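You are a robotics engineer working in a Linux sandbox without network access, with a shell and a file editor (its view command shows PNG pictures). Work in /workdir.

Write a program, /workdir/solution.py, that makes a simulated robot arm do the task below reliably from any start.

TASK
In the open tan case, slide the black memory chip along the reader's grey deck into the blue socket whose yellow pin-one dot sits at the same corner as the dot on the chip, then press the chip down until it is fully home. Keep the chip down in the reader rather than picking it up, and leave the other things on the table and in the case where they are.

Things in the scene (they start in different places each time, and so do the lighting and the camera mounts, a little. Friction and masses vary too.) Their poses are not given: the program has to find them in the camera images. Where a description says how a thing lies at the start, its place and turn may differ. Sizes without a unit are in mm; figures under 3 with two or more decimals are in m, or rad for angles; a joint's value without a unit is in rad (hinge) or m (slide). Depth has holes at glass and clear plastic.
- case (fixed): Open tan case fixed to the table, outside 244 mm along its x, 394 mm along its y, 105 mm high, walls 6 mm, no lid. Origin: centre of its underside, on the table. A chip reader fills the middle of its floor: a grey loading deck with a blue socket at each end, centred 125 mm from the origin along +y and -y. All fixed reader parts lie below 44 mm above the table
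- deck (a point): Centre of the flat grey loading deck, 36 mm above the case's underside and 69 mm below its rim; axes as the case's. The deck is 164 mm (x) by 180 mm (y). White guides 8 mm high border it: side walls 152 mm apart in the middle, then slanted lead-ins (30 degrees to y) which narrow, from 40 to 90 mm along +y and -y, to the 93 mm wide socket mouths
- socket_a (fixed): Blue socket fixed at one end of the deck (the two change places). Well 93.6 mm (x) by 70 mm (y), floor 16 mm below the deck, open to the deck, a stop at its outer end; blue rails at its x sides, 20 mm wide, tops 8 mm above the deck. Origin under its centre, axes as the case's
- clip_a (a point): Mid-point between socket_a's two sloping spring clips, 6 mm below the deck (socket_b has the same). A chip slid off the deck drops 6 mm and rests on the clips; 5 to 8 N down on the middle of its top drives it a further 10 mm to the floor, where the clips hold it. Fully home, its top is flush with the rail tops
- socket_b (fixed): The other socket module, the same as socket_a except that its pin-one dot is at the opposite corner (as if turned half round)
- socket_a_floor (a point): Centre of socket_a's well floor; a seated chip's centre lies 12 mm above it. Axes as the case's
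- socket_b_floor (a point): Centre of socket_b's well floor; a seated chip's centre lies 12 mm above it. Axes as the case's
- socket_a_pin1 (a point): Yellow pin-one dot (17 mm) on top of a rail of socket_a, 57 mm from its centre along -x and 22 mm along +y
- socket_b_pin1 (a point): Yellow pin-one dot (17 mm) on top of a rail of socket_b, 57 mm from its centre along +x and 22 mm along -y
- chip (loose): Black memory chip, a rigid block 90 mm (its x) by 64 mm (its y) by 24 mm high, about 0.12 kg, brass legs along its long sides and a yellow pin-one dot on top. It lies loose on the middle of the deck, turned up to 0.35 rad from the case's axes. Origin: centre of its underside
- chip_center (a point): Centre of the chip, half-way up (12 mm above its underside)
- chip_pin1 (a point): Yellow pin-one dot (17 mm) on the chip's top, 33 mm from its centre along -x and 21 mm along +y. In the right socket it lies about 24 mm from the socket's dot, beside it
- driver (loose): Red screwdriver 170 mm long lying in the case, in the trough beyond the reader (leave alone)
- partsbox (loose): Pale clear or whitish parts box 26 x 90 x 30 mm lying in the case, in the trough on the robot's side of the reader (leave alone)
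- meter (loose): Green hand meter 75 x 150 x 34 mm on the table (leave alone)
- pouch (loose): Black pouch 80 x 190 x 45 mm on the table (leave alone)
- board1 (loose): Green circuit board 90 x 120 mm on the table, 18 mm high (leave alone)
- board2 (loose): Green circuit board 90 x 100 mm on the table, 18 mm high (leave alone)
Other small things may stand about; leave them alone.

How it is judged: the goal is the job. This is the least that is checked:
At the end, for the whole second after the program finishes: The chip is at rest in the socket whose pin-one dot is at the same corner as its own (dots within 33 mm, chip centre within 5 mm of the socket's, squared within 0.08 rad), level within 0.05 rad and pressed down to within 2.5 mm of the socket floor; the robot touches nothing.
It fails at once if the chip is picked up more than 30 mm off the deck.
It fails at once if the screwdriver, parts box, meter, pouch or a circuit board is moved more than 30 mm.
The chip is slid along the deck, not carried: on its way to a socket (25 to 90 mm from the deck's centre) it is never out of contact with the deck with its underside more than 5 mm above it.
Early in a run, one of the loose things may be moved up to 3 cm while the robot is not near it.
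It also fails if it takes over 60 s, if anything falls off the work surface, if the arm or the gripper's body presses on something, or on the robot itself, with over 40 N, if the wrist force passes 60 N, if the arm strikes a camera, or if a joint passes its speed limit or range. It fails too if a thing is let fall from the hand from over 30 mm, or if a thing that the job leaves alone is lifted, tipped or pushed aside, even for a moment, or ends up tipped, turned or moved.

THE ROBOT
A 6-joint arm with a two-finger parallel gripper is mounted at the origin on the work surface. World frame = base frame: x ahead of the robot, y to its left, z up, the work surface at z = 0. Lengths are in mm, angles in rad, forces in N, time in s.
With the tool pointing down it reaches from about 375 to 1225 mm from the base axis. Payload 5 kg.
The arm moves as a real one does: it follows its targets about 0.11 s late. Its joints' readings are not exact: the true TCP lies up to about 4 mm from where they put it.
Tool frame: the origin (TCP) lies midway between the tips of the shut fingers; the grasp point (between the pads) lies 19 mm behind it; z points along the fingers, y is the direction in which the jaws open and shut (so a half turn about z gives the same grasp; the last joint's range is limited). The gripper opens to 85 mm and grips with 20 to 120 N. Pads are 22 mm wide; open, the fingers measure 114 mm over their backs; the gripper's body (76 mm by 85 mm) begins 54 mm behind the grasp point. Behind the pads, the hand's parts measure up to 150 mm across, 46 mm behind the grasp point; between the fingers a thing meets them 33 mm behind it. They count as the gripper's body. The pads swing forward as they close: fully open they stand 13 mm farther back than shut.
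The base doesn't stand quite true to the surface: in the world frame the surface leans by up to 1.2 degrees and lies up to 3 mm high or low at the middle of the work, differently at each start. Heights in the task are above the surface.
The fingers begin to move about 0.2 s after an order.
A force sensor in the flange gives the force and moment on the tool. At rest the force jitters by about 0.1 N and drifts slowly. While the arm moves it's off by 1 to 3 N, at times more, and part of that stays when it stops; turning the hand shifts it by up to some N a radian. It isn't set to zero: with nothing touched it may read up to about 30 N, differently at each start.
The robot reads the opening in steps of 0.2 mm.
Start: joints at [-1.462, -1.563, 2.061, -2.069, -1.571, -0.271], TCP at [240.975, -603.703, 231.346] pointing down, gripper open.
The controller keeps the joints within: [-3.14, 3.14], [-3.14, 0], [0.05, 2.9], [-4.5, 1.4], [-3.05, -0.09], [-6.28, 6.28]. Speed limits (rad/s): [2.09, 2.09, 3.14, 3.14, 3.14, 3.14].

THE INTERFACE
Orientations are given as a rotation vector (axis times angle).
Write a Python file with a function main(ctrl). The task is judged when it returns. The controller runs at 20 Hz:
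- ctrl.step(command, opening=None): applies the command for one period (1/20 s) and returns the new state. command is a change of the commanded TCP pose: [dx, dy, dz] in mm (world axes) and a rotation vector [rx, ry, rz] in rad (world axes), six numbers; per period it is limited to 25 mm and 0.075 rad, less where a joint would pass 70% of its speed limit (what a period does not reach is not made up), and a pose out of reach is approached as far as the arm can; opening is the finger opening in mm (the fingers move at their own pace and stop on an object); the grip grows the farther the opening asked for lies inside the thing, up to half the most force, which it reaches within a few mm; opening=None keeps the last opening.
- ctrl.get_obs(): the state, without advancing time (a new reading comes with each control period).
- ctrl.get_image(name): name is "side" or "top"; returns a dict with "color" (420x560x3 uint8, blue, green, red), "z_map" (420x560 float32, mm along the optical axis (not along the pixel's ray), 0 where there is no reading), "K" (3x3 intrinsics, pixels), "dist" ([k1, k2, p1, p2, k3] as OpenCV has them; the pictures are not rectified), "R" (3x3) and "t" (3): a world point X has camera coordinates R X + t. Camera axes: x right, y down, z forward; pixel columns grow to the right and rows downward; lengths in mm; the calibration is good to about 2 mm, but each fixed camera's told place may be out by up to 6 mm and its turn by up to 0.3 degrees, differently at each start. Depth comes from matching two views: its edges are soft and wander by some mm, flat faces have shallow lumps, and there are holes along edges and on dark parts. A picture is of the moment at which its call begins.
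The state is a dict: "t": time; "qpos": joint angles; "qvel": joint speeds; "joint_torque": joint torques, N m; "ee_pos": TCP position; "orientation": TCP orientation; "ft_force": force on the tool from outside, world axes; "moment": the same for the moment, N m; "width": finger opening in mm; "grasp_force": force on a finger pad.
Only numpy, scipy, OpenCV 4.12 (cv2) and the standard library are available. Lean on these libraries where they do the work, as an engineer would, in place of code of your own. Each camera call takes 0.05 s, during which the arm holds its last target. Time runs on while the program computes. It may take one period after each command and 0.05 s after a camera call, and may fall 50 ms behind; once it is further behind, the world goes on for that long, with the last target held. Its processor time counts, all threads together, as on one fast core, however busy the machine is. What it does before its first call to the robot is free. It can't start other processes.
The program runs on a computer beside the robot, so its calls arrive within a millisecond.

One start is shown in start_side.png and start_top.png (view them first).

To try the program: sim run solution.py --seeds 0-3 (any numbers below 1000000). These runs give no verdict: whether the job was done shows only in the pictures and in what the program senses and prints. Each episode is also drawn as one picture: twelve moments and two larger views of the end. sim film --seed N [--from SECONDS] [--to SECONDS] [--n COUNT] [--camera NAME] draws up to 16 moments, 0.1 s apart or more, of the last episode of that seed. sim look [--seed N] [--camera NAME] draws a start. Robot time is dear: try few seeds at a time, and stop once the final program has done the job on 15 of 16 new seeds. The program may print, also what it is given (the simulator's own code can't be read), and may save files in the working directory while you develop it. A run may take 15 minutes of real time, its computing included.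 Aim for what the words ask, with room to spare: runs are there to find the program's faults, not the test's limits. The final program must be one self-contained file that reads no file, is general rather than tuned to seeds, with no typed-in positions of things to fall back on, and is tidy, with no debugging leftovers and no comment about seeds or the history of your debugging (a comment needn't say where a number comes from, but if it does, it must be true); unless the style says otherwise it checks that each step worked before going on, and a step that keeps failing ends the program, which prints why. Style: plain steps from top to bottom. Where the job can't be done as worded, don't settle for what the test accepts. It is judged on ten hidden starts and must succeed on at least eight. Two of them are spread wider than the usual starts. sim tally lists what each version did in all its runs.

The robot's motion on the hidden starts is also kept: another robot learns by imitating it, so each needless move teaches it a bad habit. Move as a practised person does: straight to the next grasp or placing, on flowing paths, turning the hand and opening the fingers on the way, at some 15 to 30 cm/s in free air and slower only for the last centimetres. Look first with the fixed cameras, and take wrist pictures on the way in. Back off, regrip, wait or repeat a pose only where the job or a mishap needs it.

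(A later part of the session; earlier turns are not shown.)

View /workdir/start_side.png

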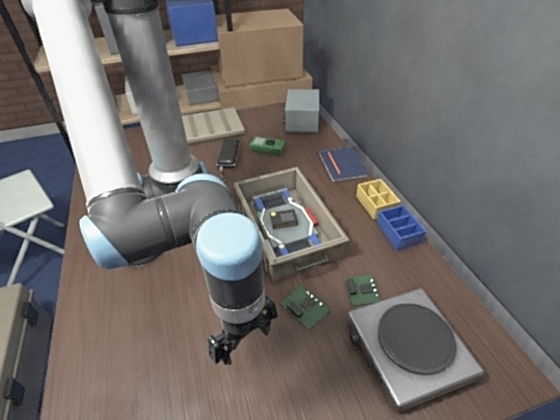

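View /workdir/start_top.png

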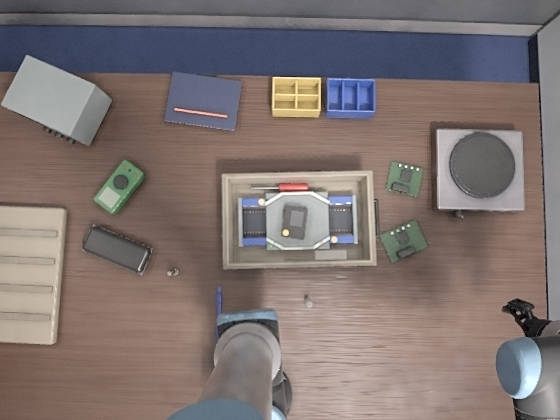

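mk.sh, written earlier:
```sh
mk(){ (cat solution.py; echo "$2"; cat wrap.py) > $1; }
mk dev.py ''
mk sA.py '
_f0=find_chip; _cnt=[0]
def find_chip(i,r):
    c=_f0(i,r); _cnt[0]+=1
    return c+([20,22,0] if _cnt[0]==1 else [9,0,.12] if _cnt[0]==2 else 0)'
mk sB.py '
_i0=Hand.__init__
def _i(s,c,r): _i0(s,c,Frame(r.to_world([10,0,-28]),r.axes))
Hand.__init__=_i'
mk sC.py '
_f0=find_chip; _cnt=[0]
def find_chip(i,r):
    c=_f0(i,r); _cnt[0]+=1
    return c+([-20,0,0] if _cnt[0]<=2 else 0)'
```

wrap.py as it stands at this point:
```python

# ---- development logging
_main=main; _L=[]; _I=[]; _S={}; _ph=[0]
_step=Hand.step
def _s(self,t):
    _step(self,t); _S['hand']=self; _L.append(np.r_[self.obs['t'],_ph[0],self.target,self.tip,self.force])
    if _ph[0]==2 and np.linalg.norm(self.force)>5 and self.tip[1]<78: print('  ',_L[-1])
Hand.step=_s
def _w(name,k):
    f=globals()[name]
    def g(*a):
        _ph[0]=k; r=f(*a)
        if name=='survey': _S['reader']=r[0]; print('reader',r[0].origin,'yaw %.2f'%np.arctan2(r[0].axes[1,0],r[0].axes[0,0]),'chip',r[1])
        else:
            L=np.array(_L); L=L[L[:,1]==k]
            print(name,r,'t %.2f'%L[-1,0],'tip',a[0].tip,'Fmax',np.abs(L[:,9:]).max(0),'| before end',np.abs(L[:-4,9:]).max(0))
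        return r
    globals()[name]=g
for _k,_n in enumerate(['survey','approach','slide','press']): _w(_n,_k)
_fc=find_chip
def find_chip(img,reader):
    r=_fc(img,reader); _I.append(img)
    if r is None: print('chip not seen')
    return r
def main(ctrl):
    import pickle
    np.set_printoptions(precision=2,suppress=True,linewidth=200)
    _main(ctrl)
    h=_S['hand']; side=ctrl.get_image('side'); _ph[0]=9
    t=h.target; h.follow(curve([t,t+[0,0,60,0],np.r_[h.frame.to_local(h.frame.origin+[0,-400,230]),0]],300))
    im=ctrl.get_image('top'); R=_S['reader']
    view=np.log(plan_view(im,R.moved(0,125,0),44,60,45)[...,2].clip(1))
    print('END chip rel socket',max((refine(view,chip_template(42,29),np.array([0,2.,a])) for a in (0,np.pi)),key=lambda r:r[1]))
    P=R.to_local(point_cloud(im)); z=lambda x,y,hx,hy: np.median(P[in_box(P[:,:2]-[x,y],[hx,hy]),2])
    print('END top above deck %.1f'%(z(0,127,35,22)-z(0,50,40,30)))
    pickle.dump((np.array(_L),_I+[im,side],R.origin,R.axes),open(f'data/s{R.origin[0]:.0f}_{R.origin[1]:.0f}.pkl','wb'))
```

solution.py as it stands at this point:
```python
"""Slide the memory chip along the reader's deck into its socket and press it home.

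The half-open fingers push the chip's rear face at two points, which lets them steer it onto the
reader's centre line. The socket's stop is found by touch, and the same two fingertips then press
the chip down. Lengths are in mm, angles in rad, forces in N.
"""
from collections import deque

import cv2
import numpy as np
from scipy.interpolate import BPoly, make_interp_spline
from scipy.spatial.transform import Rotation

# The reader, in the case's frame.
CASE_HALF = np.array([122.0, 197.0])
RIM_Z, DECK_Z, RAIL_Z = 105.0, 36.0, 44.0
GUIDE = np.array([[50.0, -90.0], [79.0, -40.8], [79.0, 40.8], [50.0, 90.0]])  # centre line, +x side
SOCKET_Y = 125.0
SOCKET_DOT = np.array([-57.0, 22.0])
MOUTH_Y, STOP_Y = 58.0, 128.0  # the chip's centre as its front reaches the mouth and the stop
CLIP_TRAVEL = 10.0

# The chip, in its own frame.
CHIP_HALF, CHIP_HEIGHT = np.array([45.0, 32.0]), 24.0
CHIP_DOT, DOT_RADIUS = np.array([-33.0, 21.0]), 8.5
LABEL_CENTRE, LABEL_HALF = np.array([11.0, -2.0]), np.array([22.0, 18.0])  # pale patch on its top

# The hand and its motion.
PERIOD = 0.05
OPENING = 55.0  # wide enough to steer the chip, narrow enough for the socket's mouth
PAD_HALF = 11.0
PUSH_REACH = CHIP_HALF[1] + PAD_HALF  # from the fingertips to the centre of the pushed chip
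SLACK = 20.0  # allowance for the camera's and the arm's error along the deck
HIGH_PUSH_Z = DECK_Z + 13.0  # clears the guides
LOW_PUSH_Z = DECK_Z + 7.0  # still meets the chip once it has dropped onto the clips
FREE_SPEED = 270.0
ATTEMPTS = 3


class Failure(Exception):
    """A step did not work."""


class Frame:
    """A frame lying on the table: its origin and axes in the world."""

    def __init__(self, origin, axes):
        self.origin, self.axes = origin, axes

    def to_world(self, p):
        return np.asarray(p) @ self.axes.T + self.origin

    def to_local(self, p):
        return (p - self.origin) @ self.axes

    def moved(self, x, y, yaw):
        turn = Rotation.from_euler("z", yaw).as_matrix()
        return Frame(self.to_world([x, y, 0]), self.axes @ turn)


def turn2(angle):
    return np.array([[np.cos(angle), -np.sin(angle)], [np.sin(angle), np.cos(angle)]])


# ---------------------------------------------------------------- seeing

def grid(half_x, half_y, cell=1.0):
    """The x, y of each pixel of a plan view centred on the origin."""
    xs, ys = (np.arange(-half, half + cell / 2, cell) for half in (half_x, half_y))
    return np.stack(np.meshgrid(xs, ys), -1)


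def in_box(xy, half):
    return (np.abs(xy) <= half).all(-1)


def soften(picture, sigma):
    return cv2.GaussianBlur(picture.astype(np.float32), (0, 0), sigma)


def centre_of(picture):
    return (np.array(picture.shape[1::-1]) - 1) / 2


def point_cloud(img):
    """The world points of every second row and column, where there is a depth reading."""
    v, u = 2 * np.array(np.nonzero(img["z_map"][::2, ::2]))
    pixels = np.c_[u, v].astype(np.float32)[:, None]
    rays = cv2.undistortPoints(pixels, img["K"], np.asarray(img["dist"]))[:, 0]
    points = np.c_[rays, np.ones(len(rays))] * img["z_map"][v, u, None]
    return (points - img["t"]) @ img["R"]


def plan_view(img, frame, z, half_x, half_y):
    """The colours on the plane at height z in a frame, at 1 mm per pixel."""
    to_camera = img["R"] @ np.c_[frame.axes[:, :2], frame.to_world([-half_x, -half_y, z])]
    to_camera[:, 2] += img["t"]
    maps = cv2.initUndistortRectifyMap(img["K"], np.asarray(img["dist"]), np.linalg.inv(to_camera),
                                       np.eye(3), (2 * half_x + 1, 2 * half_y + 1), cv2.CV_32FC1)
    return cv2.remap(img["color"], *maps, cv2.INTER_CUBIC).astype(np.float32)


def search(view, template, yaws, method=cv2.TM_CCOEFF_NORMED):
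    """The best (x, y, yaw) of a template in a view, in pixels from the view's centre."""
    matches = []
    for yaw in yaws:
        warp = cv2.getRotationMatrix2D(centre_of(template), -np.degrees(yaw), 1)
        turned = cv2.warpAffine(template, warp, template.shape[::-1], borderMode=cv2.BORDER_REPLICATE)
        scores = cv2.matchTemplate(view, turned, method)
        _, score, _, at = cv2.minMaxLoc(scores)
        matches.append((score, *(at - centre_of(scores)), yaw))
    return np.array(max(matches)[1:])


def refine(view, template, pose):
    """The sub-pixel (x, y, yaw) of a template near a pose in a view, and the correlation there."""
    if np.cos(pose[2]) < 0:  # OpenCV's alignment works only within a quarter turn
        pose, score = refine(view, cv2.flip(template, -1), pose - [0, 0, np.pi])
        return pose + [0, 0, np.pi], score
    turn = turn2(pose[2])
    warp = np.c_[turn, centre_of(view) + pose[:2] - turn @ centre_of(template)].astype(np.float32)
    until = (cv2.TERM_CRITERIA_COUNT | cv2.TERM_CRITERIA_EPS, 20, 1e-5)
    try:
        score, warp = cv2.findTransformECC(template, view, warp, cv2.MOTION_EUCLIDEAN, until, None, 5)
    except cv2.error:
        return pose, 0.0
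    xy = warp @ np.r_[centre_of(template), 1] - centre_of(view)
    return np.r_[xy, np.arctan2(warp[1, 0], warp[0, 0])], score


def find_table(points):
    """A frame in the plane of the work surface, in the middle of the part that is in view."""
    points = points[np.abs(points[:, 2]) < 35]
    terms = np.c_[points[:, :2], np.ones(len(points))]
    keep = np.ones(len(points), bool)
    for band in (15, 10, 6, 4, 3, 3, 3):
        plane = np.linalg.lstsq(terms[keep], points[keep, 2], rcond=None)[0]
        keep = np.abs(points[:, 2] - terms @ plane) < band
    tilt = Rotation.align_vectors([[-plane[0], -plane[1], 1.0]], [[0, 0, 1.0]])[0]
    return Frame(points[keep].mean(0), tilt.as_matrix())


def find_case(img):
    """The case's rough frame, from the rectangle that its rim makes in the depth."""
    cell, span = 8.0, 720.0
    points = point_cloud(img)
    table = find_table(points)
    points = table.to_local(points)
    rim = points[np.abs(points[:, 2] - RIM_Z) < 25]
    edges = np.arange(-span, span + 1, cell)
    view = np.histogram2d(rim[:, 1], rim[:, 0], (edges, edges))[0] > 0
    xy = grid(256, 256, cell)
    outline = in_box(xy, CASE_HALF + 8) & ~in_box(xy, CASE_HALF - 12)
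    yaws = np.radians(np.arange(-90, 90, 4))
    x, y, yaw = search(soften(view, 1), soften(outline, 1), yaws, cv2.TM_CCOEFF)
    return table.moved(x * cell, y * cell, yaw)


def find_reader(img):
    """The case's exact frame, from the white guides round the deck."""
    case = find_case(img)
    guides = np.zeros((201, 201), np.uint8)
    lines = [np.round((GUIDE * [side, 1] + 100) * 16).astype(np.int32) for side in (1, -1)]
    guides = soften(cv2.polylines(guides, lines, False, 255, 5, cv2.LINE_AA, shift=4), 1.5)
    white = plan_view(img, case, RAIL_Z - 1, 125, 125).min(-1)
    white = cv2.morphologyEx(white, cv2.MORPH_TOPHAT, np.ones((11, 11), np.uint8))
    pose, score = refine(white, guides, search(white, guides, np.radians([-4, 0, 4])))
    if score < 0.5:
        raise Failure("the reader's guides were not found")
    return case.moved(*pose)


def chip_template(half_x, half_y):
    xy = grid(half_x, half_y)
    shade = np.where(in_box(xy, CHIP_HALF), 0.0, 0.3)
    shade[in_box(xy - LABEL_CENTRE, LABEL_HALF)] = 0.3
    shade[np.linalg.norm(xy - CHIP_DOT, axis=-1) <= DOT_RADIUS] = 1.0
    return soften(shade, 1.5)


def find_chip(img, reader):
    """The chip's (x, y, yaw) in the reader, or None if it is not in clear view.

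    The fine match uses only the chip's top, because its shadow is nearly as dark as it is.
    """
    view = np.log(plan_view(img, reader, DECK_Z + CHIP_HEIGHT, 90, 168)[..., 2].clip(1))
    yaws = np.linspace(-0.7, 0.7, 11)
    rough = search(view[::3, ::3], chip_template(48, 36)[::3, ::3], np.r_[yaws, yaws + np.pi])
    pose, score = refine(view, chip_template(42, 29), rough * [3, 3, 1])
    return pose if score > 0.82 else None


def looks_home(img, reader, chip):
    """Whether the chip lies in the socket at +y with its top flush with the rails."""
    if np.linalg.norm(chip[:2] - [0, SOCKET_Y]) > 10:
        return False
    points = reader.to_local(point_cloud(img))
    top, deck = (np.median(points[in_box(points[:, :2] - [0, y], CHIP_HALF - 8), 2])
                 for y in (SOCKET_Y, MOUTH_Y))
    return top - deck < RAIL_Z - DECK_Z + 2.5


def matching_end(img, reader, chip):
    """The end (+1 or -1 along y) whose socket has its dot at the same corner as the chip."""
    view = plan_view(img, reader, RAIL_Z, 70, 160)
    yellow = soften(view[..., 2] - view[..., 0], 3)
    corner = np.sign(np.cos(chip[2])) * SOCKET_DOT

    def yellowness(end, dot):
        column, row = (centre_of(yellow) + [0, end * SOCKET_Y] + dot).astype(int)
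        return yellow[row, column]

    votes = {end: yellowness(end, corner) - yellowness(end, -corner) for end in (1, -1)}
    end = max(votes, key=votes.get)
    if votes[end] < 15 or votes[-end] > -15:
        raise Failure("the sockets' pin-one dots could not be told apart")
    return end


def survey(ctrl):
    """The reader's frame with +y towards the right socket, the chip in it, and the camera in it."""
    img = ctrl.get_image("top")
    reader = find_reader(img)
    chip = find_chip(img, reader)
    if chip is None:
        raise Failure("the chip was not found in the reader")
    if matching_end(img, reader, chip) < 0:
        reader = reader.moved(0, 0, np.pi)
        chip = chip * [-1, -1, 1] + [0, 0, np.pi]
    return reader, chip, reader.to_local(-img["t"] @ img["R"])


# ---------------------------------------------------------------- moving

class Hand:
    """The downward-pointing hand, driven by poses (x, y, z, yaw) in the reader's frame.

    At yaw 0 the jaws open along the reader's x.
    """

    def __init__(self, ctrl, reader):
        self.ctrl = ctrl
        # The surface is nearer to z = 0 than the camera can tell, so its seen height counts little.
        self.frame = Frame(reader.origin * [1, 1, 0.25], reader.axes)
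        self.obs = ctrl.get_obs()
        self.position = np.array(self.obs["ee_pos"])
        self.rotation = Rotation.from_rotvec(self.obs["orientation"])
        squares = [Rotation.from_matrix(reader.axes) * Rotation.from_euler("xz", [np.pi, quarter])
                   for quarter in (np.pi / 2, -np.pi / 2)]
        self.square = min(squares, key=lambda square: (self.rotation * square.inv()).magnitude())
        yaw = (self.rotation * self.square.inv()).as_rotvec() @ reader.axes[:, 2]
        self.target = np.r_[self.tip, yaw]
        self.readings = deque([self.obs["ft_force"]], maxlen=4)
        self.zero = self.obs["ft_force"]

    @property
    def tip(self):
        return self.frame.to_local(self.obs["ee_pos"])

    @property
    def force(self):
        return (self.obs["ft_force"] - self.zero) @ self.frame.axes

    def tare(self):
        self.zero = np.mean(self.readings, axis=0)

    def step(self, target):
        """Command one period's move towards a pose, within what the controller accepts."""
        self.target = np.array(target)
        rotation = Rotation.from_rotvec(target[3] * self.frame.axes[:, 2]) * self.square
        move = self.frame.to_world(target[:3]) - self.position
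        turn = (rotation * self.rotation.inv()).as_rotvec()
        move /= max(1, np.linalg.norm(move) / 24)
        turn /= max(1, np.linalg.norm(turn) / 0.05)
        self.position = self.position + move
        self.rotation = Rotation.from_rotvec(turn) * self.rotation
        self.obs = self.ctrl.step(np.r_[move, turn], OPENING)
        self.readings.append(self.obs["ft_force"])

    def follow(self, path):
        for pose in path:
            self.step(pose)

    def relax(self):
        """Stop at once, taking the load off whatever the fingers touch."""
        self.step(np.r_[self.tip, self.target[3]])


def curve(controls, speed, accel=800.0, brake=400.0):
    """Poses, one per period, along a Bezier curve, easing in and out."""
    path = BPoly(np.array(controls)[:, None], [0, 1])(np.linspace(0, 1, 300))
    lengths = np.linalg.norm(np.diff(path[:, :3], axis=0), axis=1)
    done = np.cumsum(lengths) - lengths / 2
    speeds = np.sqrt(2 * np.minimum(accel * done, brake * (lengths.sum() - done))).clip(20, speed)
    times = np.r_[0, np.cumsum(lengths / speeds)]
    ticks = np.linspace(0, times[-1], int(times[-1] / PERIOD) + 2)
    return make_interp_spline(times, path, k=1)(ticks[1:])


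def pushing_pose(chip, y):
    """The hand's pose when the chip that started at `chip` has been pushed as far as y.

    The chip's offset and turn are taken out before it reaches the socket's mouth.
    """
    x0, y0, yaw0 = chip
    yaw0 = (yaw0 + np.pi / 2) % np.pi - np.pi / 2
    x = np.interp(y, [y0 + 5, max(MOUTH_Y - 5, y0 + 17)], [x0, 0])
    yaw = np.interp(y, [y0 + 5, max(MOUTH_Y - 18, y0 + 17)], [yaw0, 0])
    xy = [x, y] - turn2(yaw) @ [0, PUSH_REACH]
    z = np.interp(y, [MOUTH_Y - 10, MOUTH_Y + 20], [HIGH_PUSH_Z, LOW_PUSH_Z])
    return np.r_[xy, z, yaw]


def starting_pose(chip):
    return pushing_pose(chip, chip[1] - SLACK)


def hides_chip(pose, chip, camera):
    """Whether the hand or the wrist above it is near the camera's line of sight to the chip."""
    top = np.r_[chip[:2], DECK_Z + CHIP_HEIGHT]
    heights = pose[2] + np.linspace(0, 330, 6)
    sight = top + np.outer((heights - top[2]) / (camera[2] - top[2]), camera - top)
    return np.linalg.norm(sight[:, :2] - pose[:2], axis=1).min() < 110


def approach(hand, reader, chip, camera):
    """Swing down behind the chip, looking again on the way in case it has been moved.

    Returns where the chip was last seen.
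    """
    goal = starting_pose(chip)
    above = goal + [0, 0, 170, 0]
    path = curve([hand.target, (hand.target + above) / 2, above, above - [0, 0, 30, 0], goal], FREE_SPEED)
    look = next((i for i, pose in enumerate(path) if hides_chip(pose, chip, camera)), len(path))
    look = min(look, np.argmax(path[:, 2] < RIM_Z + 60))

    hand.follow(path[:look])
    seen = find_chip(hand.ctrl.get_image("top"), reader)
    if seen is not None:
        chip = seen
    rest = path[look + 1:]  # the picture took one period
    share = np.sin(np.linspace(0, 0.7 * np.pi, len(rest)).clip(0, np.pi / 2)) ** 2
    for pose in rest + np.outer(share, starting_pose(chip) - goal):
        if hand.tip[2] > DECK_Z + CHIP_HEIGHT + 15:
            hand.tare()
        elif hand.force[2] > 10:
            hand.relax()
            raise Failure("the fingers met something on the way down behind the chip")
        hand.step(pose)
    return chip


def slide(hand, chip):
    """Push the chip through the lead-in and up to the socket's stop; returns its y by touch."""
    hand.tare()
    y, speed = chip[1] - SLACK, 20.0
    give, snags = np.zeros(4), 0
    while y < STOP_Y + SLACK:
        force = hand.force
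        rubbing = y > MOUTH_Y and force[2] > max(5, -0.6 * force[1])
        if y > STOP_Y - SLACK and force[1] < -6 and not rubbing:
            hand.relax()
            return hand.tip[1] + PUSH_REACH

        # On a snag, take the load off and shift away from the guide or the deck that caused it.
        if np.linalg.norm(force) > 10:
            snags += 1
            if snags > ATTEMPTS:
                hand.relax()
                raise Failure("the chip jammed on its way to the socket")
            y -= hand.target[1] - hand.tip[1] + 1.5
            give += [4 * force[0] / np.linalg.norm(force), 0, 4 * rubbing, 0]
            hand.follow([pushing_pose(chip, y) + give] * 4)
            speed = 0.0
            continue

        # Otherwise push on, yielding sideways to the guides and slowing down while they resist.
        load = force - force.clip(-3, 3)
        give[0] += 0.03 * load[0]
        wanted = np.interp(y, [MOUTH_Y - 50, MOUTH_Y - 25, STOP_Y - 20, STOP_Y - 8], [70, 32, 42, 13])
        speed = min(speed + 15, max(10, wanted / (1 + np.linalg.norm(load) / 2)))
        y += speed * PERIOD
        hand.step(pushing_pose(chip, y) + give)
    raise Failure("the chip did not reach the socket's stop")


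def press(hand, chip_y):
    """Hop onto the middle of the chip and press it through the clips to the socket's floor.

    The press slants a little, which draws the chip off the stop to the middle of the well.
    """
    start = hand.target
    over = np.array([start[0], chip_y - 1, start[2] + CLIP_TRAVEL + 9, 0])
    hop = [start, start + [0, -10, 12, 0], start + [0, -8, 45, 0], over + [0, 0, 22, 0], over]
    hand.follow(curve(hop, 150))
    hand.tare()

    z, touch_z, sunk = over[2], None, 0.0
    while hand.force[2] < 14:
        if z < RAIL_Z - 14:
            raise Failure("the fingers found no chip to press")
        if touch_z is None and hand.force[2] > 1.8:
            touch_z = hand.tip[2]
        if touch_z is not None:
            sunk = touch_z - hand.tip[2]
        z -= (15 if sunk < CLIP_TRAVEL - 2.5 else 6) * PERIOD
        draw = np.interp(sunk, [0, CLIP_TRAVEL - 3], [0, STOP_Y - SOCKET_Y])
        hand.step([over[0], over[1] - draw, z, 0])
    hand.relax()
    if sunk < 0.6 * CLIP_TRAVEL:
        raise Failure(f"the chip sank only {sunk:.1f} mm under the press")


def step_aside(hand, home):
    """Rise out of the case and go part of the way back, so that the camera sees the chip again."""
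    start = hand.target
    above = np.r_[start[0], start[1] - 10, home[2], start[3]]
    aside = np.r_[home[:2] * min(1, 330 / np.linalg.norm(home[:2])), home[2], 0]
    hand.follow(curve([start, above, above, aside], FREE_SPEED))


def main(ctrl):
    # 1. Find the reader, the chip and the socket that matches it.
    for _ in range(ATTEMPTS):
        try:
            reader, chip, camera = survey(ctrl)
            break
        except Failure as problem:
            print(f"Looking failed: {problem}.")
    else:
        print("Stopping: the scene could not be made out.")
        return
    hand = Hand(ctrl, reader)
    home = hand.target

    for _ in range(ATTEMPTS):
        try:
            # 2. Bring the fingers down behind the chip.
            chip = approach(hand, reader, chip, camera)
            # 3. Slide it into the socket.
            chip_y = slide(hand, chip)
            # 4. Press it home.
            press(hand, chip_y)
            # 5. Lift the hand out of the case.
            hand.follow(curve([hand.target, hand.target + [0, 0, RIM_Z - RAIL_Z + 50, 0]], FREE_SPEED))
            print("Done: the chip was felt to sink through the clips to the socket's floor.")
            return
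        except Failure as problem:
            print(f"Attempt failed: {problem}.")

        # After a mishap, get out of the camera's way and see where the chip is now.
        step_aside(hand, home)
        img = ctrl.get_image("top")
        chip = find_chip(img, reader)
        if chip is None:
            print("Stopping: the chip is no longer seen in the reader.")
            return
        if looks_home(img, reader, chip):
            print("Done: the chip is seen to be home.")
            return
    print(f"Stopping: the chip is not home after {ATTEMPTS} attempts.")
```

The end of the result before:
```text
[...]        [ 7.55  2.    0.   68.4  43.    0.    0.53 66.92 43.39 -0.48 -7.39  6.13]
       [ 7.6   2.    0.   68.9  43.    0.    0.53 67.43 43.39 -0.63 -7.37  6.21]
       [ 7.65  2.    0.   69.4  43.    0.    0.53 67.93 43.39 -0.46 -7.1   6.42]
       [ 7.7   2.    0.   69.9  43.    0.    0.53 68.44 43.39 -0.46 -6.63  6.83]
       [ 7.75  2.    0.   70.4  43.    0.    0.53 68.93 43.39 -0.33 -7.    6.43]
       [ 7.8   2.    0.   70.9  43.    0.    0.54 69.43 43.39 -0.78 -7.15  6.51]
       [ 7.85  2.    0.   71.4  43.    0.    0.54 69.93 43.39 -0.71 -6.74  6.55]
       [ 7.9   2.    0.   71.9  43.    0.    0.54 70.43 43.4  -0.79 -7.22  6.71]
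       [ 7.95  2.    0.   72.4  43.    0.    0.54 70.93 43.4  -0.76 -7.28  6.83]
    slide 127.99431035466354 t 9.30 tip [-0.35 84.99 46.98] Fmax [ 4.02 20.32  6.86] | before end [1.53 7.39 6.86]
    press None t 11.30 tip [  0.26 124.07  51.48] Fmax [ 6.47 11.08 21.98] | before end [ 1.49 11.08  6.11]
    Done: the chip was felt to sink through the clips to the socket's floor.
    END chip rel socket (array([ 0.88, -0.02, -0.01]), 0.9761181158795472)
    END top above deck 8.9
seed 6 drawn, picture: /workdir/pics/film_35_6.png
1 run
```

```bash
cd /workdir; python3 - <<'E'
s=open('solution.py').read()
s=s.replace("force[2] > max(5, -0.6 * force[1])","force[2] > max(5, -0.6 * force[1], 1.4 * abs(force[0]))")
s=s.replace("if np.linalg.norm(force) > 10:","if rubbing or np.linalg.norm(force) > 12:").replace("4 * rubbing","3 * rubbing")
a=s.index("        # Otherwise push on"); b=s.index("        y += speed * PERIOD")
s=s[:a]+'''        # Otherwise push on. The chip does not slip on the pads, so when a lead-in resists,
        # the hand slows down and goes sideways with it.
        wanted = np.interp(y, [MOUTH_Y - 50, MOUTH_Y - 25, STOP_Y - 20, STOP_Y - 8], [70, 32, 42, 13])
        speed = min(speed + 15, wanted)
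        if force[1] < -3.5 and abs(force[0]) > 2.5:
            speed = min(speed, 12)
            give[0] += np.sign(force[0]) * 18 * PERIOD
'''+s[b:]
open('solution.py','w').write(s)
E
bash mk.sh; sim run sA.py --seeds 4-4; sim run sB.py --seeds 6-6; sim run sC.py --seeds 7-7
```

```text
seed 4: ran (15.17 s, 0.12 s of it while the program computed)
  peaks (forces smoothed over 0.04 s; joint_speed as a share of its limit): {'wrist_N': 24.92, 'joint_speed': 0.3}
  printed:
    reader [549.84 -75.59   1.09] yaw 2.97 chip [-27.7  -42.19   3.46]
    approach [  1.36 -20.03   3.57] t 3.67 tip [ 19.51 -79.07  53.16] Fmax [1.77 2.73 2.19] | before end [1.71 2.73 2.19]
       [ 5.42  2.    0.05  7.37 48.53  0.    0.17  3.75 48.92  4.38 -6.89  4.36]
       [ 5.47  2.    0.94  7.97 48.41  0.    0.35  5.15 48.66  5.68 -9.48  6.52]
       [ 5.53  2.    2.8   3.65 49.    0.    0.76  6.18 48.46  4.85 -7.44  6.49]
       [ 5.92  2.    2.67 11.06 47.79  0.    2.76  7.47 48.45  3.83 -5.72  4.17]
       [ 5.97  2.    3.57 11.66 47.67  0.    2.91  8.9  48.07  4.61 -8.89  6.57]
       [ 6.03  2.    4.47 12.26 47.55  0.    3.28 10.11 47.78  3.89 -7.16  4.63]
       [ 6.08  2.    5.37 12.86 47.43  0.    3.86 11.08 47.63  2.14 -5.8   3.97]
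       [ 6.22  2.    5.37 17.74 46.45  0.    5.31 14.22 47.09  2.42 -5.71  4.02]
       [ 6.28  2.    5.37 19.52 46.1   0.    5.5  15.68 46.72  4.67 -7.13  5.15]
       [ 6.33  2.    6.27 20.12 45.98  0.    5.69 17.21 46.32  5.8  -8.07  5.96]
       [ 6.38  2.    7.17 20.72 45.86  0.    6.07 18.51 46.03  4.67 -6.89  5.14]
    slide 132.1695944534015 t 9.12 tip [ 7.3  89.17 42.8 ] Fmax [ 5.8  18.16  6.57] | before end [5.8  9.48 6.57]
    press None t 11.32 tip [  6.47 128.67  43.86] Fmax [ 7.05 10.34 26.16] | before end [ 1.02 10.34  5.11]
    Done: the chip was felt to sink through the clips to the socket's floor.
    END chip rel socket (array([-0.25,  2.29,  3.11]), 0.9662402321936701)
    END top above deck 9.7
seed 4 drawn, picture: /workdir/pics/film_36_4.png
1 run
seed 6: ran (14.3 s)
  peaks (forces smoothed over 0.04 s; joint_speed as a share of its limit): {'wrist_N': 18.71, 'joint_speed': 0.32}
  printed:
    reader [498.63  39.31   0.68] yaw -0.05 chip [11.5  13.74 -0.33]
    approach [11.15 13.5  -0.34] t 3.35 tip [ -3.33 -47.01  53.05] Fmax [2.86 2.52 2.12] | before end [2.86 2.52 2.12]
       [ 5.5   2.    0.   39.27 43.    0.    0.19 35.11 43.29 -1.4  -5.69  5.79]
    slide 127.91806782764822 t 7.75 tip [-0.7  84.92 45.99] Fmax [ 3.12 16.13  5.79] | before end [1.66 5.69 5.79]
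    press None t 9.65 tip [ -0.17 124.02  51.49] Fmax [ 5.7   8.49 20.65] | before end [1.75 8.49 5.37]
    Done: the chip was felt to sink through the clips to the socket's floor.
    END chip rel socket (array([ 0.75,  0.03, -0.01]), 0.9772854002806612)
    END top above deck 8.6
seed 6 drawn, picture: /workdir/pics/film_37_6.png
1 run
seed 7: stopped at 16.45 s: the program stopped with an error, or used up its computing time (16.45 s)
  peaks (forces smoothed over 0.04 s; joint_speed as a share of its limit): {'wrist_N': 31.34, 'joint_speed': 0.36}
  printed:
    Traceback (most recent call last):
      File "/workdir/sC.py", line 496, in main
        _main(ctrl)
        ~~~~~^^^^^^
      File "/workdir/sC.py", line 441, in main
        chip = approach(hand, reader, chip, camera)
      File "/workdir/sC.py", line 480, in g
        _ph[0]=k; r=f(*a)
                    ~^^^^
      File "/workdir/sC.py", line 338, in approach
        seen = find_chip(hand.ctrl.get_image("top"), reader)
      File "/workdir/sC.py", line 490, in find_chip
        r=_fc(img,reader); _I.append(img)
      File "/workdir/sC.py", line 468, in find_chip
        return c+([-20,0,0] if _cnt[0]<=2 else 0)
               ~^^~~~~~~~~~~~~~~~~~~~~~~~~~~~~~~~
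    TypeError: unsupported operand type(s) for +: 'NoneType' and 'int'
    reader [568.35 144.58   7.03] yaw 3.03 chip [20.57  0.99  3.47]
    approach [-19.42   0.98   3.47] t 4.05 tip [ -5.27 -59.64  53.15] Fmax [2.06 2.79 1.98] | before end [2.06 2.79 1.98]
       [ 5.5   2.   -1.08  7.38 48.52  0.   -2.72  3.74 49.05 -6.06 -7.8   0.82]
       [  5.55   2.    -1.73   7.98  48.4    0.    -2.82   5.05  49.37 -11.48 -15.23   2.85]
       [  5.6    2.    -5.95   3.55  49.     0.    -3.26   5.94  49.57 -10.49 -12.54   2.67]
       [ 6.25  2.   -3.28 19.76 46.05  0.   -3.8  15.95 47.13 -3.28 -3.78  4.32]
       [ 6.3   2.   -4.18 20.36 45.93  0.   -4.12 17.6  46.99 -4.42 -4.97  6.94]
       [ 6.35  2.   -6.02 16.1  49.78  0.   -4.71 18.71 47.02 -5.25 -3.84  5.81]
       [ 6.95  2.   -6.02 31.13 46.77  0.   -6.24 27.2  47.69 -2.08 -2.74  3.84]
       [ 7.    2.   -6.02 33.   46.4   0.   -6.62 28.96 47.58 -4.3  -4.92  5.62]
       [ 7.05  2.   -6.92 33.6  46.28  0.   -7.04 30.68 47.48 -5.56 -7.03  7.95]
       [ 7.1   2.   -8.78 29.18 50.16  0.   -7.58 31.87 47.48 -4.61 -4.39  7.72]
       [  7.6    2.    -8.78  40.94  49.     0.    -8.74  36.63  49.09   2.37 -15.15   6.37]
       [  7.65   2.    -8.74  36.63  49.09   0.    -8.76  37.72  49.14   3.26 -24.77   9.95]
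    Attempt failed: the chip jammed on its way to the socket.
       [  7.7    2.    -8.74  36.53  51.04   0.    -8.71  37.32  49.24   1.64 -13.33   4.71]
    approach [ 3.52 74.18  3.56] t 11.95 tip [21.17 14.92 51.87] Fmax [2.06 2.79 2.35] | before end [2.06 2.79 2.35]
       [ 12.65   2.    20.24  40.08  43.     0.4   20.93  36.31  43.51   2.75 -13.3    8.63]
       [ 12.7    2.    21.7   35.09  46.73   0.42  20.75  37.06  43.48   5.1  -26.66  10.24]
       [13.    2.   21.7  39.23 46.    0.42 21.59 36.17 46.56 -1.12 -6.72  2.81]
       [ 13.05   2.    19.63  40.41  46.     0.38  21.39  37.02  46.47   1.02 -20.77   6.58]
       [ 13.1    2.    21.88  36.24  46.5    0.42  20.92  37.39  46.35   8.31 -35.05  14.23]
       [ 13.15   2.    21.88  36.24  46.5    0.42  21.02  36.81  46.46   1.52 -13.68   6.6 ]
       [13.35  2.   21.88 38.49 46.05  0.42 21.63 36.43 46.59 -1.64 -6.59  2.37]
       [ 13.4    2.    21.08  40.09  46.     0.4   21.56  36.89  46.5   -0.69 -16.24   5.05]
       [ 13.45   2.    21.72  35.68  46.61   0.42  21.3   37.34  46.45   1.15 -26.25   8.57]
       [13.5   2.   21.72 35.68 46.61  0.42 21.3  36.75 46.55 -1.49 -7.92  2.92]
       [ 13.75   2.    21.72  39.83  46.     0.42  21.58  36.57  46.51  -0.05 -11.16   4.53]
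       [ 13.8    2.    21.58  36.57  46.51   0.42  21.43  37.22  46.47  -0.73 -21.18   6.85]
    Attempt failed: the chip jammed on its way to the socket.
       [ 13.85   2.    21.58  36.48  48.45   0.42  21.41  36.93  46.6   -1.73 -11.28   2.75]
seed 7 drawn, picture: /workdir/pics/film_38_7.png
1 run
```

```bash
cd /workdir; python3 - <<'E'
s=open('solution.py').read()
s=s.replace("speed = min(speed + 15, wanted)\n","speed = min(speed + 15, wanted, 22 if snags else np.inf)\n")
open('solution.py','w').write(s)
w=open('wrap.py').read()
w=w.replace("    pickle.dump(","""    _d=np.abs(cv2.blur(_I[0]['color'],(5,5)).astype(int)-cv2.blur(im['color'],(5,5))).max(-1)
    pickle.dump(""")
open('wrap.py','w').write(w)
E
bash mk.sh; rm data/s*.pkl; sed -n '215,$p' solution.py; sim run dev.py --seeds 100-107 | grep -v drawn
```

```text
    if votes[end] < 15 or votes[-end] > -15:
        raise Failure("the sockets' pin-one dots could not be told apart")
    return end


def survey(ctrl):
    """The reader's frame with +y towards the right socket, the chip in it, and the camera in it."""
    img = ctrl.get_image("top")
    reader = find_reader(img)
    chip = find_chip(img, reader)
    if chip is None:
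        raise Failure("the chip was not found in the reader")
    if matching_end(img, reader, chip) < 0:
        reader = reader.moved(0, 0, np.pi)
        chip = chip * [-1, -1, 1] + [0, 0, np.pi]
    return reader, chip, reader.to_local(-img["t"] @ img["R"])


# ---------------------------------------------------------------- moving

class Hand:
    """The downward-pointing hand, driven by poses (x, y, z, yaw) in the reader's frame.

    At yaw 0 the jaws open along the reader's x.
    """

    def __init__(self, ctrl, reader):
        self.ctrl = ctrl
        # The surface is nearer to z = 0 than the camera can tell, so its seen height counts little.
        self.frame = Frame(reader.origin * [1, 1, 0.25], reader.axes)
        self.obs = ctrl.get_obs()
        self.position = np.array(self.obs["ee_pos"])
        self.rotation = Rotation.from_rotvec(self.obs["orientation"])
        squares = [Rotation.from_matrix(reader.axes) * Rotation.from_euler("xz", [np.pi, quarter])
                   for quarter in (np.pi / 2, -np.pi / 2)]
        self.square = min(squares, key=lambda square: (self.rotation * square.inv()).magnitude())
        yaw = (self.rotation * self.square.inv()).as_rotvec() @ reader.axes[:, 2]
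        self.target = np.r_[self.tip, yaw]
        self.readings = deque([self.obs["ft_force"]], maxlen=4)
        self.zero = self.obs["ft_force"]

    @property
    def tip(self):
        return self.frame.to_local(self.obs["ee_pos"])

    @property
    def force(self):
        return (self.obs["ft_force"] - self.zero) @ self.frame.axes

    def tare(self):
        self.zero = np.mean(self.readings, axis=0)

    def step(self, target):
        """Command one period's move towards a pose, within what the controller accepts."""
        self.target = np.array(target)
        rotation = Rotation.from_rotvec(target[3] * self.frame.axes[:, 2]) * self.square
        move = self.frame.to_world(target[:3]) - self.position
        turn = (rotation * self.rotation.inv()).as_rotvec()
        move /= max(1, np.linalg.norm(move) / 24)
        turn /= max(1, np.linalg.norm(turn) / 0.05)
        self.position = self.position + move
        self.rotation = Rotation.from_rotvec(turn) * self.rotation
        self.obs = self.ctrl.step(np.r_[move, turn], OPENING)
        self.readings.append(self.obs["ft_force"])

    def follow(self, path):
        for pose in path:
            self.step(pose)

    def relax(self):
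        """Stop at once, taking the load off whatever the fingers touch."""
        self.step(np.r_[self.tip, self.target[3]])


def curve(controls, speed, accel=800.0, brake=400.0):
    """Poses, one per period, along a Bezier curve, easing in and out."""
    path = BPoly(np.array(controls)[:, None], [0, 1])(np.linspace(0, 1, 300))
    lengths = np.linalg.norm(np.diff(path[:, :3], axis=0), axis=1)
    done = np.cumsum(lengths) - lengths / 2
    speeds = np.sqrt(2 * np.minimum(accel * done, brake * (lengths.sum() - done))).clip(20, speed)
    times = np.r_[0, np.cumsum(lengths / speeds)]
    ticks = np.linspace(0, times[-1], int(times[-1] / PERIOD) + 2)
    return make_interp_spline(times, path, k=1)(ticks[1:])


def pushing_pose(chip, y):
    """The hand's pose when the chip that started at `chip` has been pushed as far as y.

    The chip's offset and turn are taken out before it reaches the socket's mouth.
    """
    x0, y0, yaw0 = chip
    yaw0 = (yaw0 + np.pi / 2) % np.pi - np.pi / 2
    x = np.interp(y, [y0 + 5, max(MOUTH_Y - 5, y0 + 17)], [x0, 0])
    yaw = np.interp(y, [y0 + 5, max(MOUTH_Y - 18, y0 + 17)], [yaw0, 0])
    xy = [x, y] - turn2(yaw) @ [0, PUSH_REACH]
    z = np.interp(y, [MOUTH_Y - 10, MOUTH_Y + 20], [HIGH_PUSH_Z, LOW_PUSH_Z])
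    return np.r_[xy, z, yaw]


def starting_pose(chip):
    return pushing_pose(chip, chip[1] - SLACK)


def hides_chip(pose, chip, camera):
    """Whether the hand or the wrist above it is near the camera's line of sight to the chip."""
    top = np.r_[chip[:2], DECK_Z + CHIP_HEIGHT]
    heights = pose[2] + np.linspace(0, 330, 6)
    sight = top + np.outer((heights - top[2]) / (camera[2] - top[2]), camera - top)
    return np.linalg.norm(sight[:, :2] - pose[:2], axis=1).min() < 110


def approach(hand, reader, chip, camera):
    """Swing down behind the chip, looking again on the way in case it has been moved.

    Returns where the chip was last seen.
    """
    goal = starting_pose(chip)
    above = goal + [0, 0, 170, 0]
    path = curve([hand.target, (hand.target + above) / 2, above, above - [0, 0, 30, 0], goal], FREE_SPEED)
    look = next((i for i, pose in enumerate(path) if hides_chip(pose, chip, camera)), len(path))
    look = min(look, np.argmax(path[:, 2] < RIM_Z + 60))

    hand.follow(path[:look])
    seen = find_chip(hand.ctrl.get_image("top"), reader)
    if seen is not None:
        chip = seen
    rest = path[look + 1:]  # the picture took one period
    share = np.sin(np.linspace(0, 0.7 * np.pi, len(rest)).clip(0, np.pi / 2)) ** 2
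    for pose in rest + np.outer(share, starting_pose(chip) - goal):
        if hand.tip[2] > DECK_Z + CHIP_HEIGHT + 15:
            hand.tare()
        elif hand.force[2] > 10:
            hand.relax()
            raise Failure("the fingers met something on the way down behind the chip")
        hand.step(pose)
    return chip


def slide(hand, chip):
    """Push the chip through the lead-in and up to the socket's stop; returns its y by touch."""
    hand.tare()
    y, speed = chip[1] - SLACK, 20.0
    give, snags = np.zeros(4), 0
    while y < STOP_Y + SLACK:
        force = hand.force
        rubbing = y > MOUTH_Y and force[2] > max(5, -0.6 * force[1], 1.4 * abs(force[0]))
        if y > STOP_Y - SLACK and force[1] < -6 and not rubbing:
            hand.relax()
            return hand.tip[1] + PUSH_REACH

        # On a snag, take the load off and shift away from the guide or the deck that caused it.
        if rubbing or np.linalg.norm(force) > 12:
            snags += 1
            if snags > ATTEMPTS:
                hand.relax()
                raise Failure("the chip jammed on its way to the socket")
            y -= hand.target[1] - hand.tip[1] + 1.5
            give += [4 * force[0] / np.linalg.norm(force), 0, 3 * rubbing, 0]
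            hand.follow([pushing_pose(chip, y) + give] * 4)
            speed = 0.0
            continue

        # Otherwise push on. The chip does not slip on the pads, so when a lead-in resists,
        # the hand slows down and goes sideways with it.
        wanted = np.interp(y, [MOUTH_Y - 50, MOUTH_Y - 25, STOP_Y - 20, STOP_Y - 8], [70, 32, 42, 13])
        speed = min(speed + 15, wanted, 22 if snags else np.inf)
        if force[1] < -3.5 and abs(force[0]) > 2.5:
            speed = min(speed, 12)
            give[0] += np.sign(force[0]) * 18 * PERIOD
        y += speed * PERIOD
        hand.step(pushing_pose(chip, y) + give)
    raise Failure("the chip did not reach the socket's stop")


def press(hand, chip_y):
    """Hop onto the middle of the chip and press it through the clips to the socket's floor.

    The press slants a little, which draws the chip off the stop to the middle of the well.
    """
    start = hand.target
    over = np.array([start[0], chip_y - 1, start[2] + CLIP_TRAVEL + 9, 0])
    hop = [start, start + [0, -10, 12, 0], start + [0, -8, 45, 0], over + [0, 0, 22, 0], over]
    hand.follow(curve(hop, 150))
    hand.tare()

    z, touch_z, sunk = over[2], None, 0.0
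    while hand.force[2] < 14:
        if z < RAIL_Z - 14:
            raise Failure("the fingers found no chip to press")
        if touch_z is None and hand.force[2] > 1.8:
            touch_z = hand.tip[2]
        if touch_z is not None:
            sunk = touch_z - hand.tip[2]
        z -= (15 if sunk < CLIP_TRAVEL - 2.5 else 6) * PERIOD
        draw = np.interp(sunk, [0, CLIP_TRAVEL - 3], [0, STOP_Y - SOCKET_Y])
        hand.step([over[0], over[1] - draw, z, 0])
    hand.relax()
    if sunk < 0.6 * CLIP_TRAVEL:
        raise Failure(f"the chip sank only {sunk:.1f} mm under the press")


def step_aside(hand, home):
    """Rise out of the case and go part of the way back, so that the camera sees the chip again."""
    start = hand.target
    above = np.r_[start[0], start[1] - 10, home[2], start[3]]
    aside = np.r_[home[:2] * min(1, 330 / np.linalg.norm(home[:2])), home[2], 0]
    hand.follow(curve([start, above, above, aside], FREE_SPEED))


def main(ctrl):
    # 1. Find the reader, the chip and the socket that matches it.
    for _ in range(ATTEMPTS):
        try:
            reader, chip, camera = survey(ctrl)
            break
        except Failure as problem:
            print(f"Looking failed: {problem}.")
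    else:
        print("Stopping: the scene could not be made out.")
        return
    hand = Hand(ctrl, reader)
    home = hand.target

    for _ in range(ATTEMPTS):
        try:
            # 2. Bring the fingers down behind the chip.
            chip = approach(hand, reader, chip, camera)
            # 3. Slide it into the socket.
            chip_y = slide(hand, chip)
            # 4. Press it home.
            press(hand, chip_y)
            # 5. Lift the hand out of the case.
            hand.follow(curve([hand.target, hand.target + [0, 0, RIM_Z - RAIL_Z + 50, 0]], FREE_SPEED))
            print("Done: the chip was felt to sink through the clips to the socket's floor.")
            return
        except Failure as problem:
            print(f"Attempt failed: {problem}.")

        # After a mishap, get out of the camera's way and see where the chip is now.
        step_aside(hand, home)
        img = ctrl.get_image("top")
        chip = find_chip(img, reader)
        if chip is None:
            print("Stopping: the chip is no longer seen in the reader.")
            return
        if looks_home(img, reader, chip):
            print("Done: the chip is seen to be home.")
            return
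    print(f"Stopping: the chip is not home after {ATTEMPTS} attempts.")
seed 100: ran (15.1 s, 0.05 s of it while the program computed)
  peaks (forces smoothed over 0.04 s; joint_speed as a share of its limit): {'wrist_N': 15.16, 'joint_speed': 0.29}
  printed:
    reader [539.49   8.57   0.94] yaw -0.19 chip [2.83 3.08 0.33]
    approach [2.77 3.05 0.34] t 3.30 tip [ 16.79 -57.55  53.16] Fmax [2.87 2.38 2.43] | before end [2.87 2.38 2.43]
    slide 134.8696792068277 t 8.00 tip [ 0.01 91.87 42.98] Fmax [ 2.93 18.17  2.6 ] | before end [1.62 1.85 1.29]
    press None t 10.45 tip [  0.66 130.98  40.77] Fmax [ 4.86 10.5  17.7 ] | before end [ 1.73 10.5   5.53]
    Done: the chip was felt to sink through the clips to the socket's floor.
    END chip rel socket (array([-0.15, -1.09, -0.03]), 0.9690288652985892)
    END top above deck 9.1
seed 101: ran (14.4 s)
  peaks (forces smoothed over 0.04 s; joint_speed as a share of its limit): {'wrist_N': 27.79, 'joint_speed': 0.37}
  printed:
    reader [489.06 -26.37  -5.49] yaw -3.11 chip [ 10.67 -16.55   3.06]
    approach [ 10.84 -16.72   3.06] t 3.50 tip [  7.32 -79.59  53.09] Fmax [1.91 2.59 2.13] | before end [1.91 2.59 2.13]
    slide 129.3691111415114 t 8.05 tip [ 0.07 86.37 42.83] Fmax [ 1.69 13.84  3.04] | before end [1.69 1.97 1.72]
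    press None t 10.55 tip [ -0.53 125.88  39.61] Fmax [ 6.94  7.54 29.29] | before end [1.09 7.54 5.3 ]
    Done: the chip was felt to sink through the clips to the socket's floor.
    END chip rel socket (array([-0.59,  2.68,  3.11]), 0.9237592305033558)
    END top above deck 9.8
seed 102: ran (14.56 s, 0.06 s of it while the program computed)
  peaks (forces smoothed over 0.04 s; joint_speed as a share of its limit): {'wrist_N': 22.15, 'joint_speed': 0.34}
  printed:
    reader [468.42 -89.69   0.82] yaw 3.06 chip [ -1.62 -17.99   3.43]
    approach [ -1.7  -18.04   3.43] t 3.31 tip [ 10.69 -79.3   53.11] Fmax [1.27 2.34 1.9 ] | before end [1.2  2.34 1.9 ]
    slide 134.3368952669547 t 8.26 tip [ 0.09 91.34 42.8 ] Fmax [ 1.58 12.92  2.87] | before end [1.35 1.8  1.3 ]
    press None t 10.76 tip [ -0.46 130.88  39.13] Fmax [ 3.93  7.35 24.5 ] | before end [1.47 7.35 5.21]
    Done: the chip was felt to sink through the clips to the socket's floor.
    END chip rel socket (array([-1.09,  2.02,  3.13]), 0.9524307485282182)
    END top above deck 6.8
seed 103: ran (14.23 s, 0.08 s of it while the program computed)
  peaks (forces smoothed over 0.04 s; joint_speed as a share of its limit): {'wrist_N': 19.68, 'joint_speed': 0.33}
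  printed:
    reader [467.89  77.12  -5.76] yaw 0.14 chip [10.8  -9.71 -0.2 ]
    approach [11.01 -9.45 -0.19] t 3.43 tip [  2.82 -71.63  53.07] Fmax [1.96 3.66 1.74] | before end [1.96 3.66 1.74]
       [  7.13   2.     0.    78.63  43.     0.     0.03  76.84  43.05  -2.21 -14.68   2.79]
       [  7.18   2.     0.03  76.84  43.05   0.     0.07  77.01  43.1   -3.72 -20.57   3.68]
    slide 120.01240004608798 t 7.18 tip [ 0.07 77.01 43.1 ] Fmax [ 3.72 20.57  3.68] | before end [1.29 1.1  1.63]
    press None t 9.63 tip [  0.55 116.08  39.81] Fmax [ 5.62 12.55 21.34] | before end [ 2.05 12.55  4.14]
    Done: the chip was felt to sink through the clips to the socket's floor.
    END chip rel socket (array([-0.65, -0.58, -0.03]), 0.9457283467472326)
    END top above deck 5.8
seed 104: ran (14.25 s, 0.05 s of it while the program computed)
  peaks (forces smoothed over 0.04 s; joint_speed as a share of its limit): {'wrist_N': 16.03, 'joint_speed': 0.27}
  printed:
    reader [549.59 -15.77  -2.43] yaw -0.15 chip [  8.21 -13.37  -0.11]
    approach [  8.18 -13.38  -0.11] t 3.15 tip [  3.39 -76.09  53.19] Fmax [2.24 3.33 2.17] | before end [2.24 3.33 2.17]
    slide 124.90960297122469 t 7.30 tip [ 0.03 81.91 43.01] Fmax [ 1.49 12.03  1.9 ] | before end [1.49 1.06 1.9 ]
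    press None t 9.65 tip [  0.73 121.07  41.48] Fmax [ 3.86  7.41 17.21] | before end [1.84 7.41 4.64]
    Done: the chip was felt to sink through the clips to the socket's floor.
    END chip rel socket (array([ 0.52, -0.58, -0.03]), 0.9424598043709534)
    END top above deck 8.3
seed 105: ran (15.2 s, 0.05 s of it while the program computed)
  peaks (forces smoothed over 0.04 s; joint_speed as a share of its limit): {'wrist_N': 20.81, 'joint_speed': 0.33}
  printed:
    reader [598.99 173.25  -1.21] yaw 3.14 chip [5.19 8.51 3.11]
    approach [5.73 8.61 3.11] t 4.25 tip [  4.39 -54.33  53.12] Fmax [2.93 2.55 1.8 ] | before end [2.93 2.55 1.8 ]
    slide 139.02261309738387 t 9.20 tip [ 0.01 96.02 43.  ] Fmax [ 0.99 19.2   3.88] | before end [0.99 2.37 1.47]
    press None t 11.40 tip [ -0.76 135.31  43.87] Fmax [ 5.85 10.77 22.88] | before end [ 1.59 10.77  4.84]
    Done: the chip was felt to sink through the clips to the socket's floor.
    END chip rel socket (array([-0.48,  1.65,  3.14]), 0.922117819133983)
    END top above deck 9.2
seed 106: ran (14.65 s, 0.05 s of it while the program computed)
  peaks (forces smoothed over 0.04 s; joint_speed as a share of its limit): {'wrist_N': 20.24, 'joint_speed': 0.25}
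  printed:
    reader [581.65 -39.18   1.99] yaw -0.02 chip [-7.65 -9.93  0.14]
    approach [-7.62 -9.8   0.15] t 3.15 tip [ -1.53 -72.29  53.17] Fmax [2.6  2.6  1.46] | before end [2.6  2.6  1.46]
    slide 129.84652109051854 t 7.65 tip [ 0.02 86.85 43.07] Fmax [ 3.22 16.46  1.59] | before end [1.26 1.16 1.59]
    press None t 10.00 tip [  0.59 125.94  41.46] Fmax [ 6.11  8.9  22.96] | before end [1.88 8.9  6.01]
    Done: the chip was felt to sink through the clips to the socket's floor.
    END chip rel socket (array([ 0.22, -0.86, -0.01]), 0.9494153047389644)
    END top above deck 8.2
seed 107: ran (13.88 s, 0.08 s of it while the program computed)
  peaks (forces smoothed over 0.04 s; joint_speed as a share of its limit): {'wrist_N': 18.25, 'joint_speed': 0.35}
  printed:
    reader [515.79 -19.58  -1.35] yaw -3.05 chip [ 9.26 -8.01  2.97]
    approach [ 9.64 -8.01  2.97] t 3.58 tip [  2.51 -70.4   53.14] Fmax [2.36 2.46 1.73] | before end [2.36 2.46 1.73]
    slide 124.48299714920068 t 7.63 tip [ 0.08 81.48 42.84] Fmax [ 1.5  13.62  5.49] | before end [1.5  1.78 1.86]
    press None t 10.03 tip [ -0.48 120.92  40.62] Fmax [ 3.85  7.29 20.98] | before end [1.22 7.29 5.16]
    Done: the chip was felt to sink through the clips to the socket's floor.
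    END chip rel socket (array([-1.02,  2.28,  3.13]), 0.9729391735403184)
    END top above deck 7.0
8 run
```

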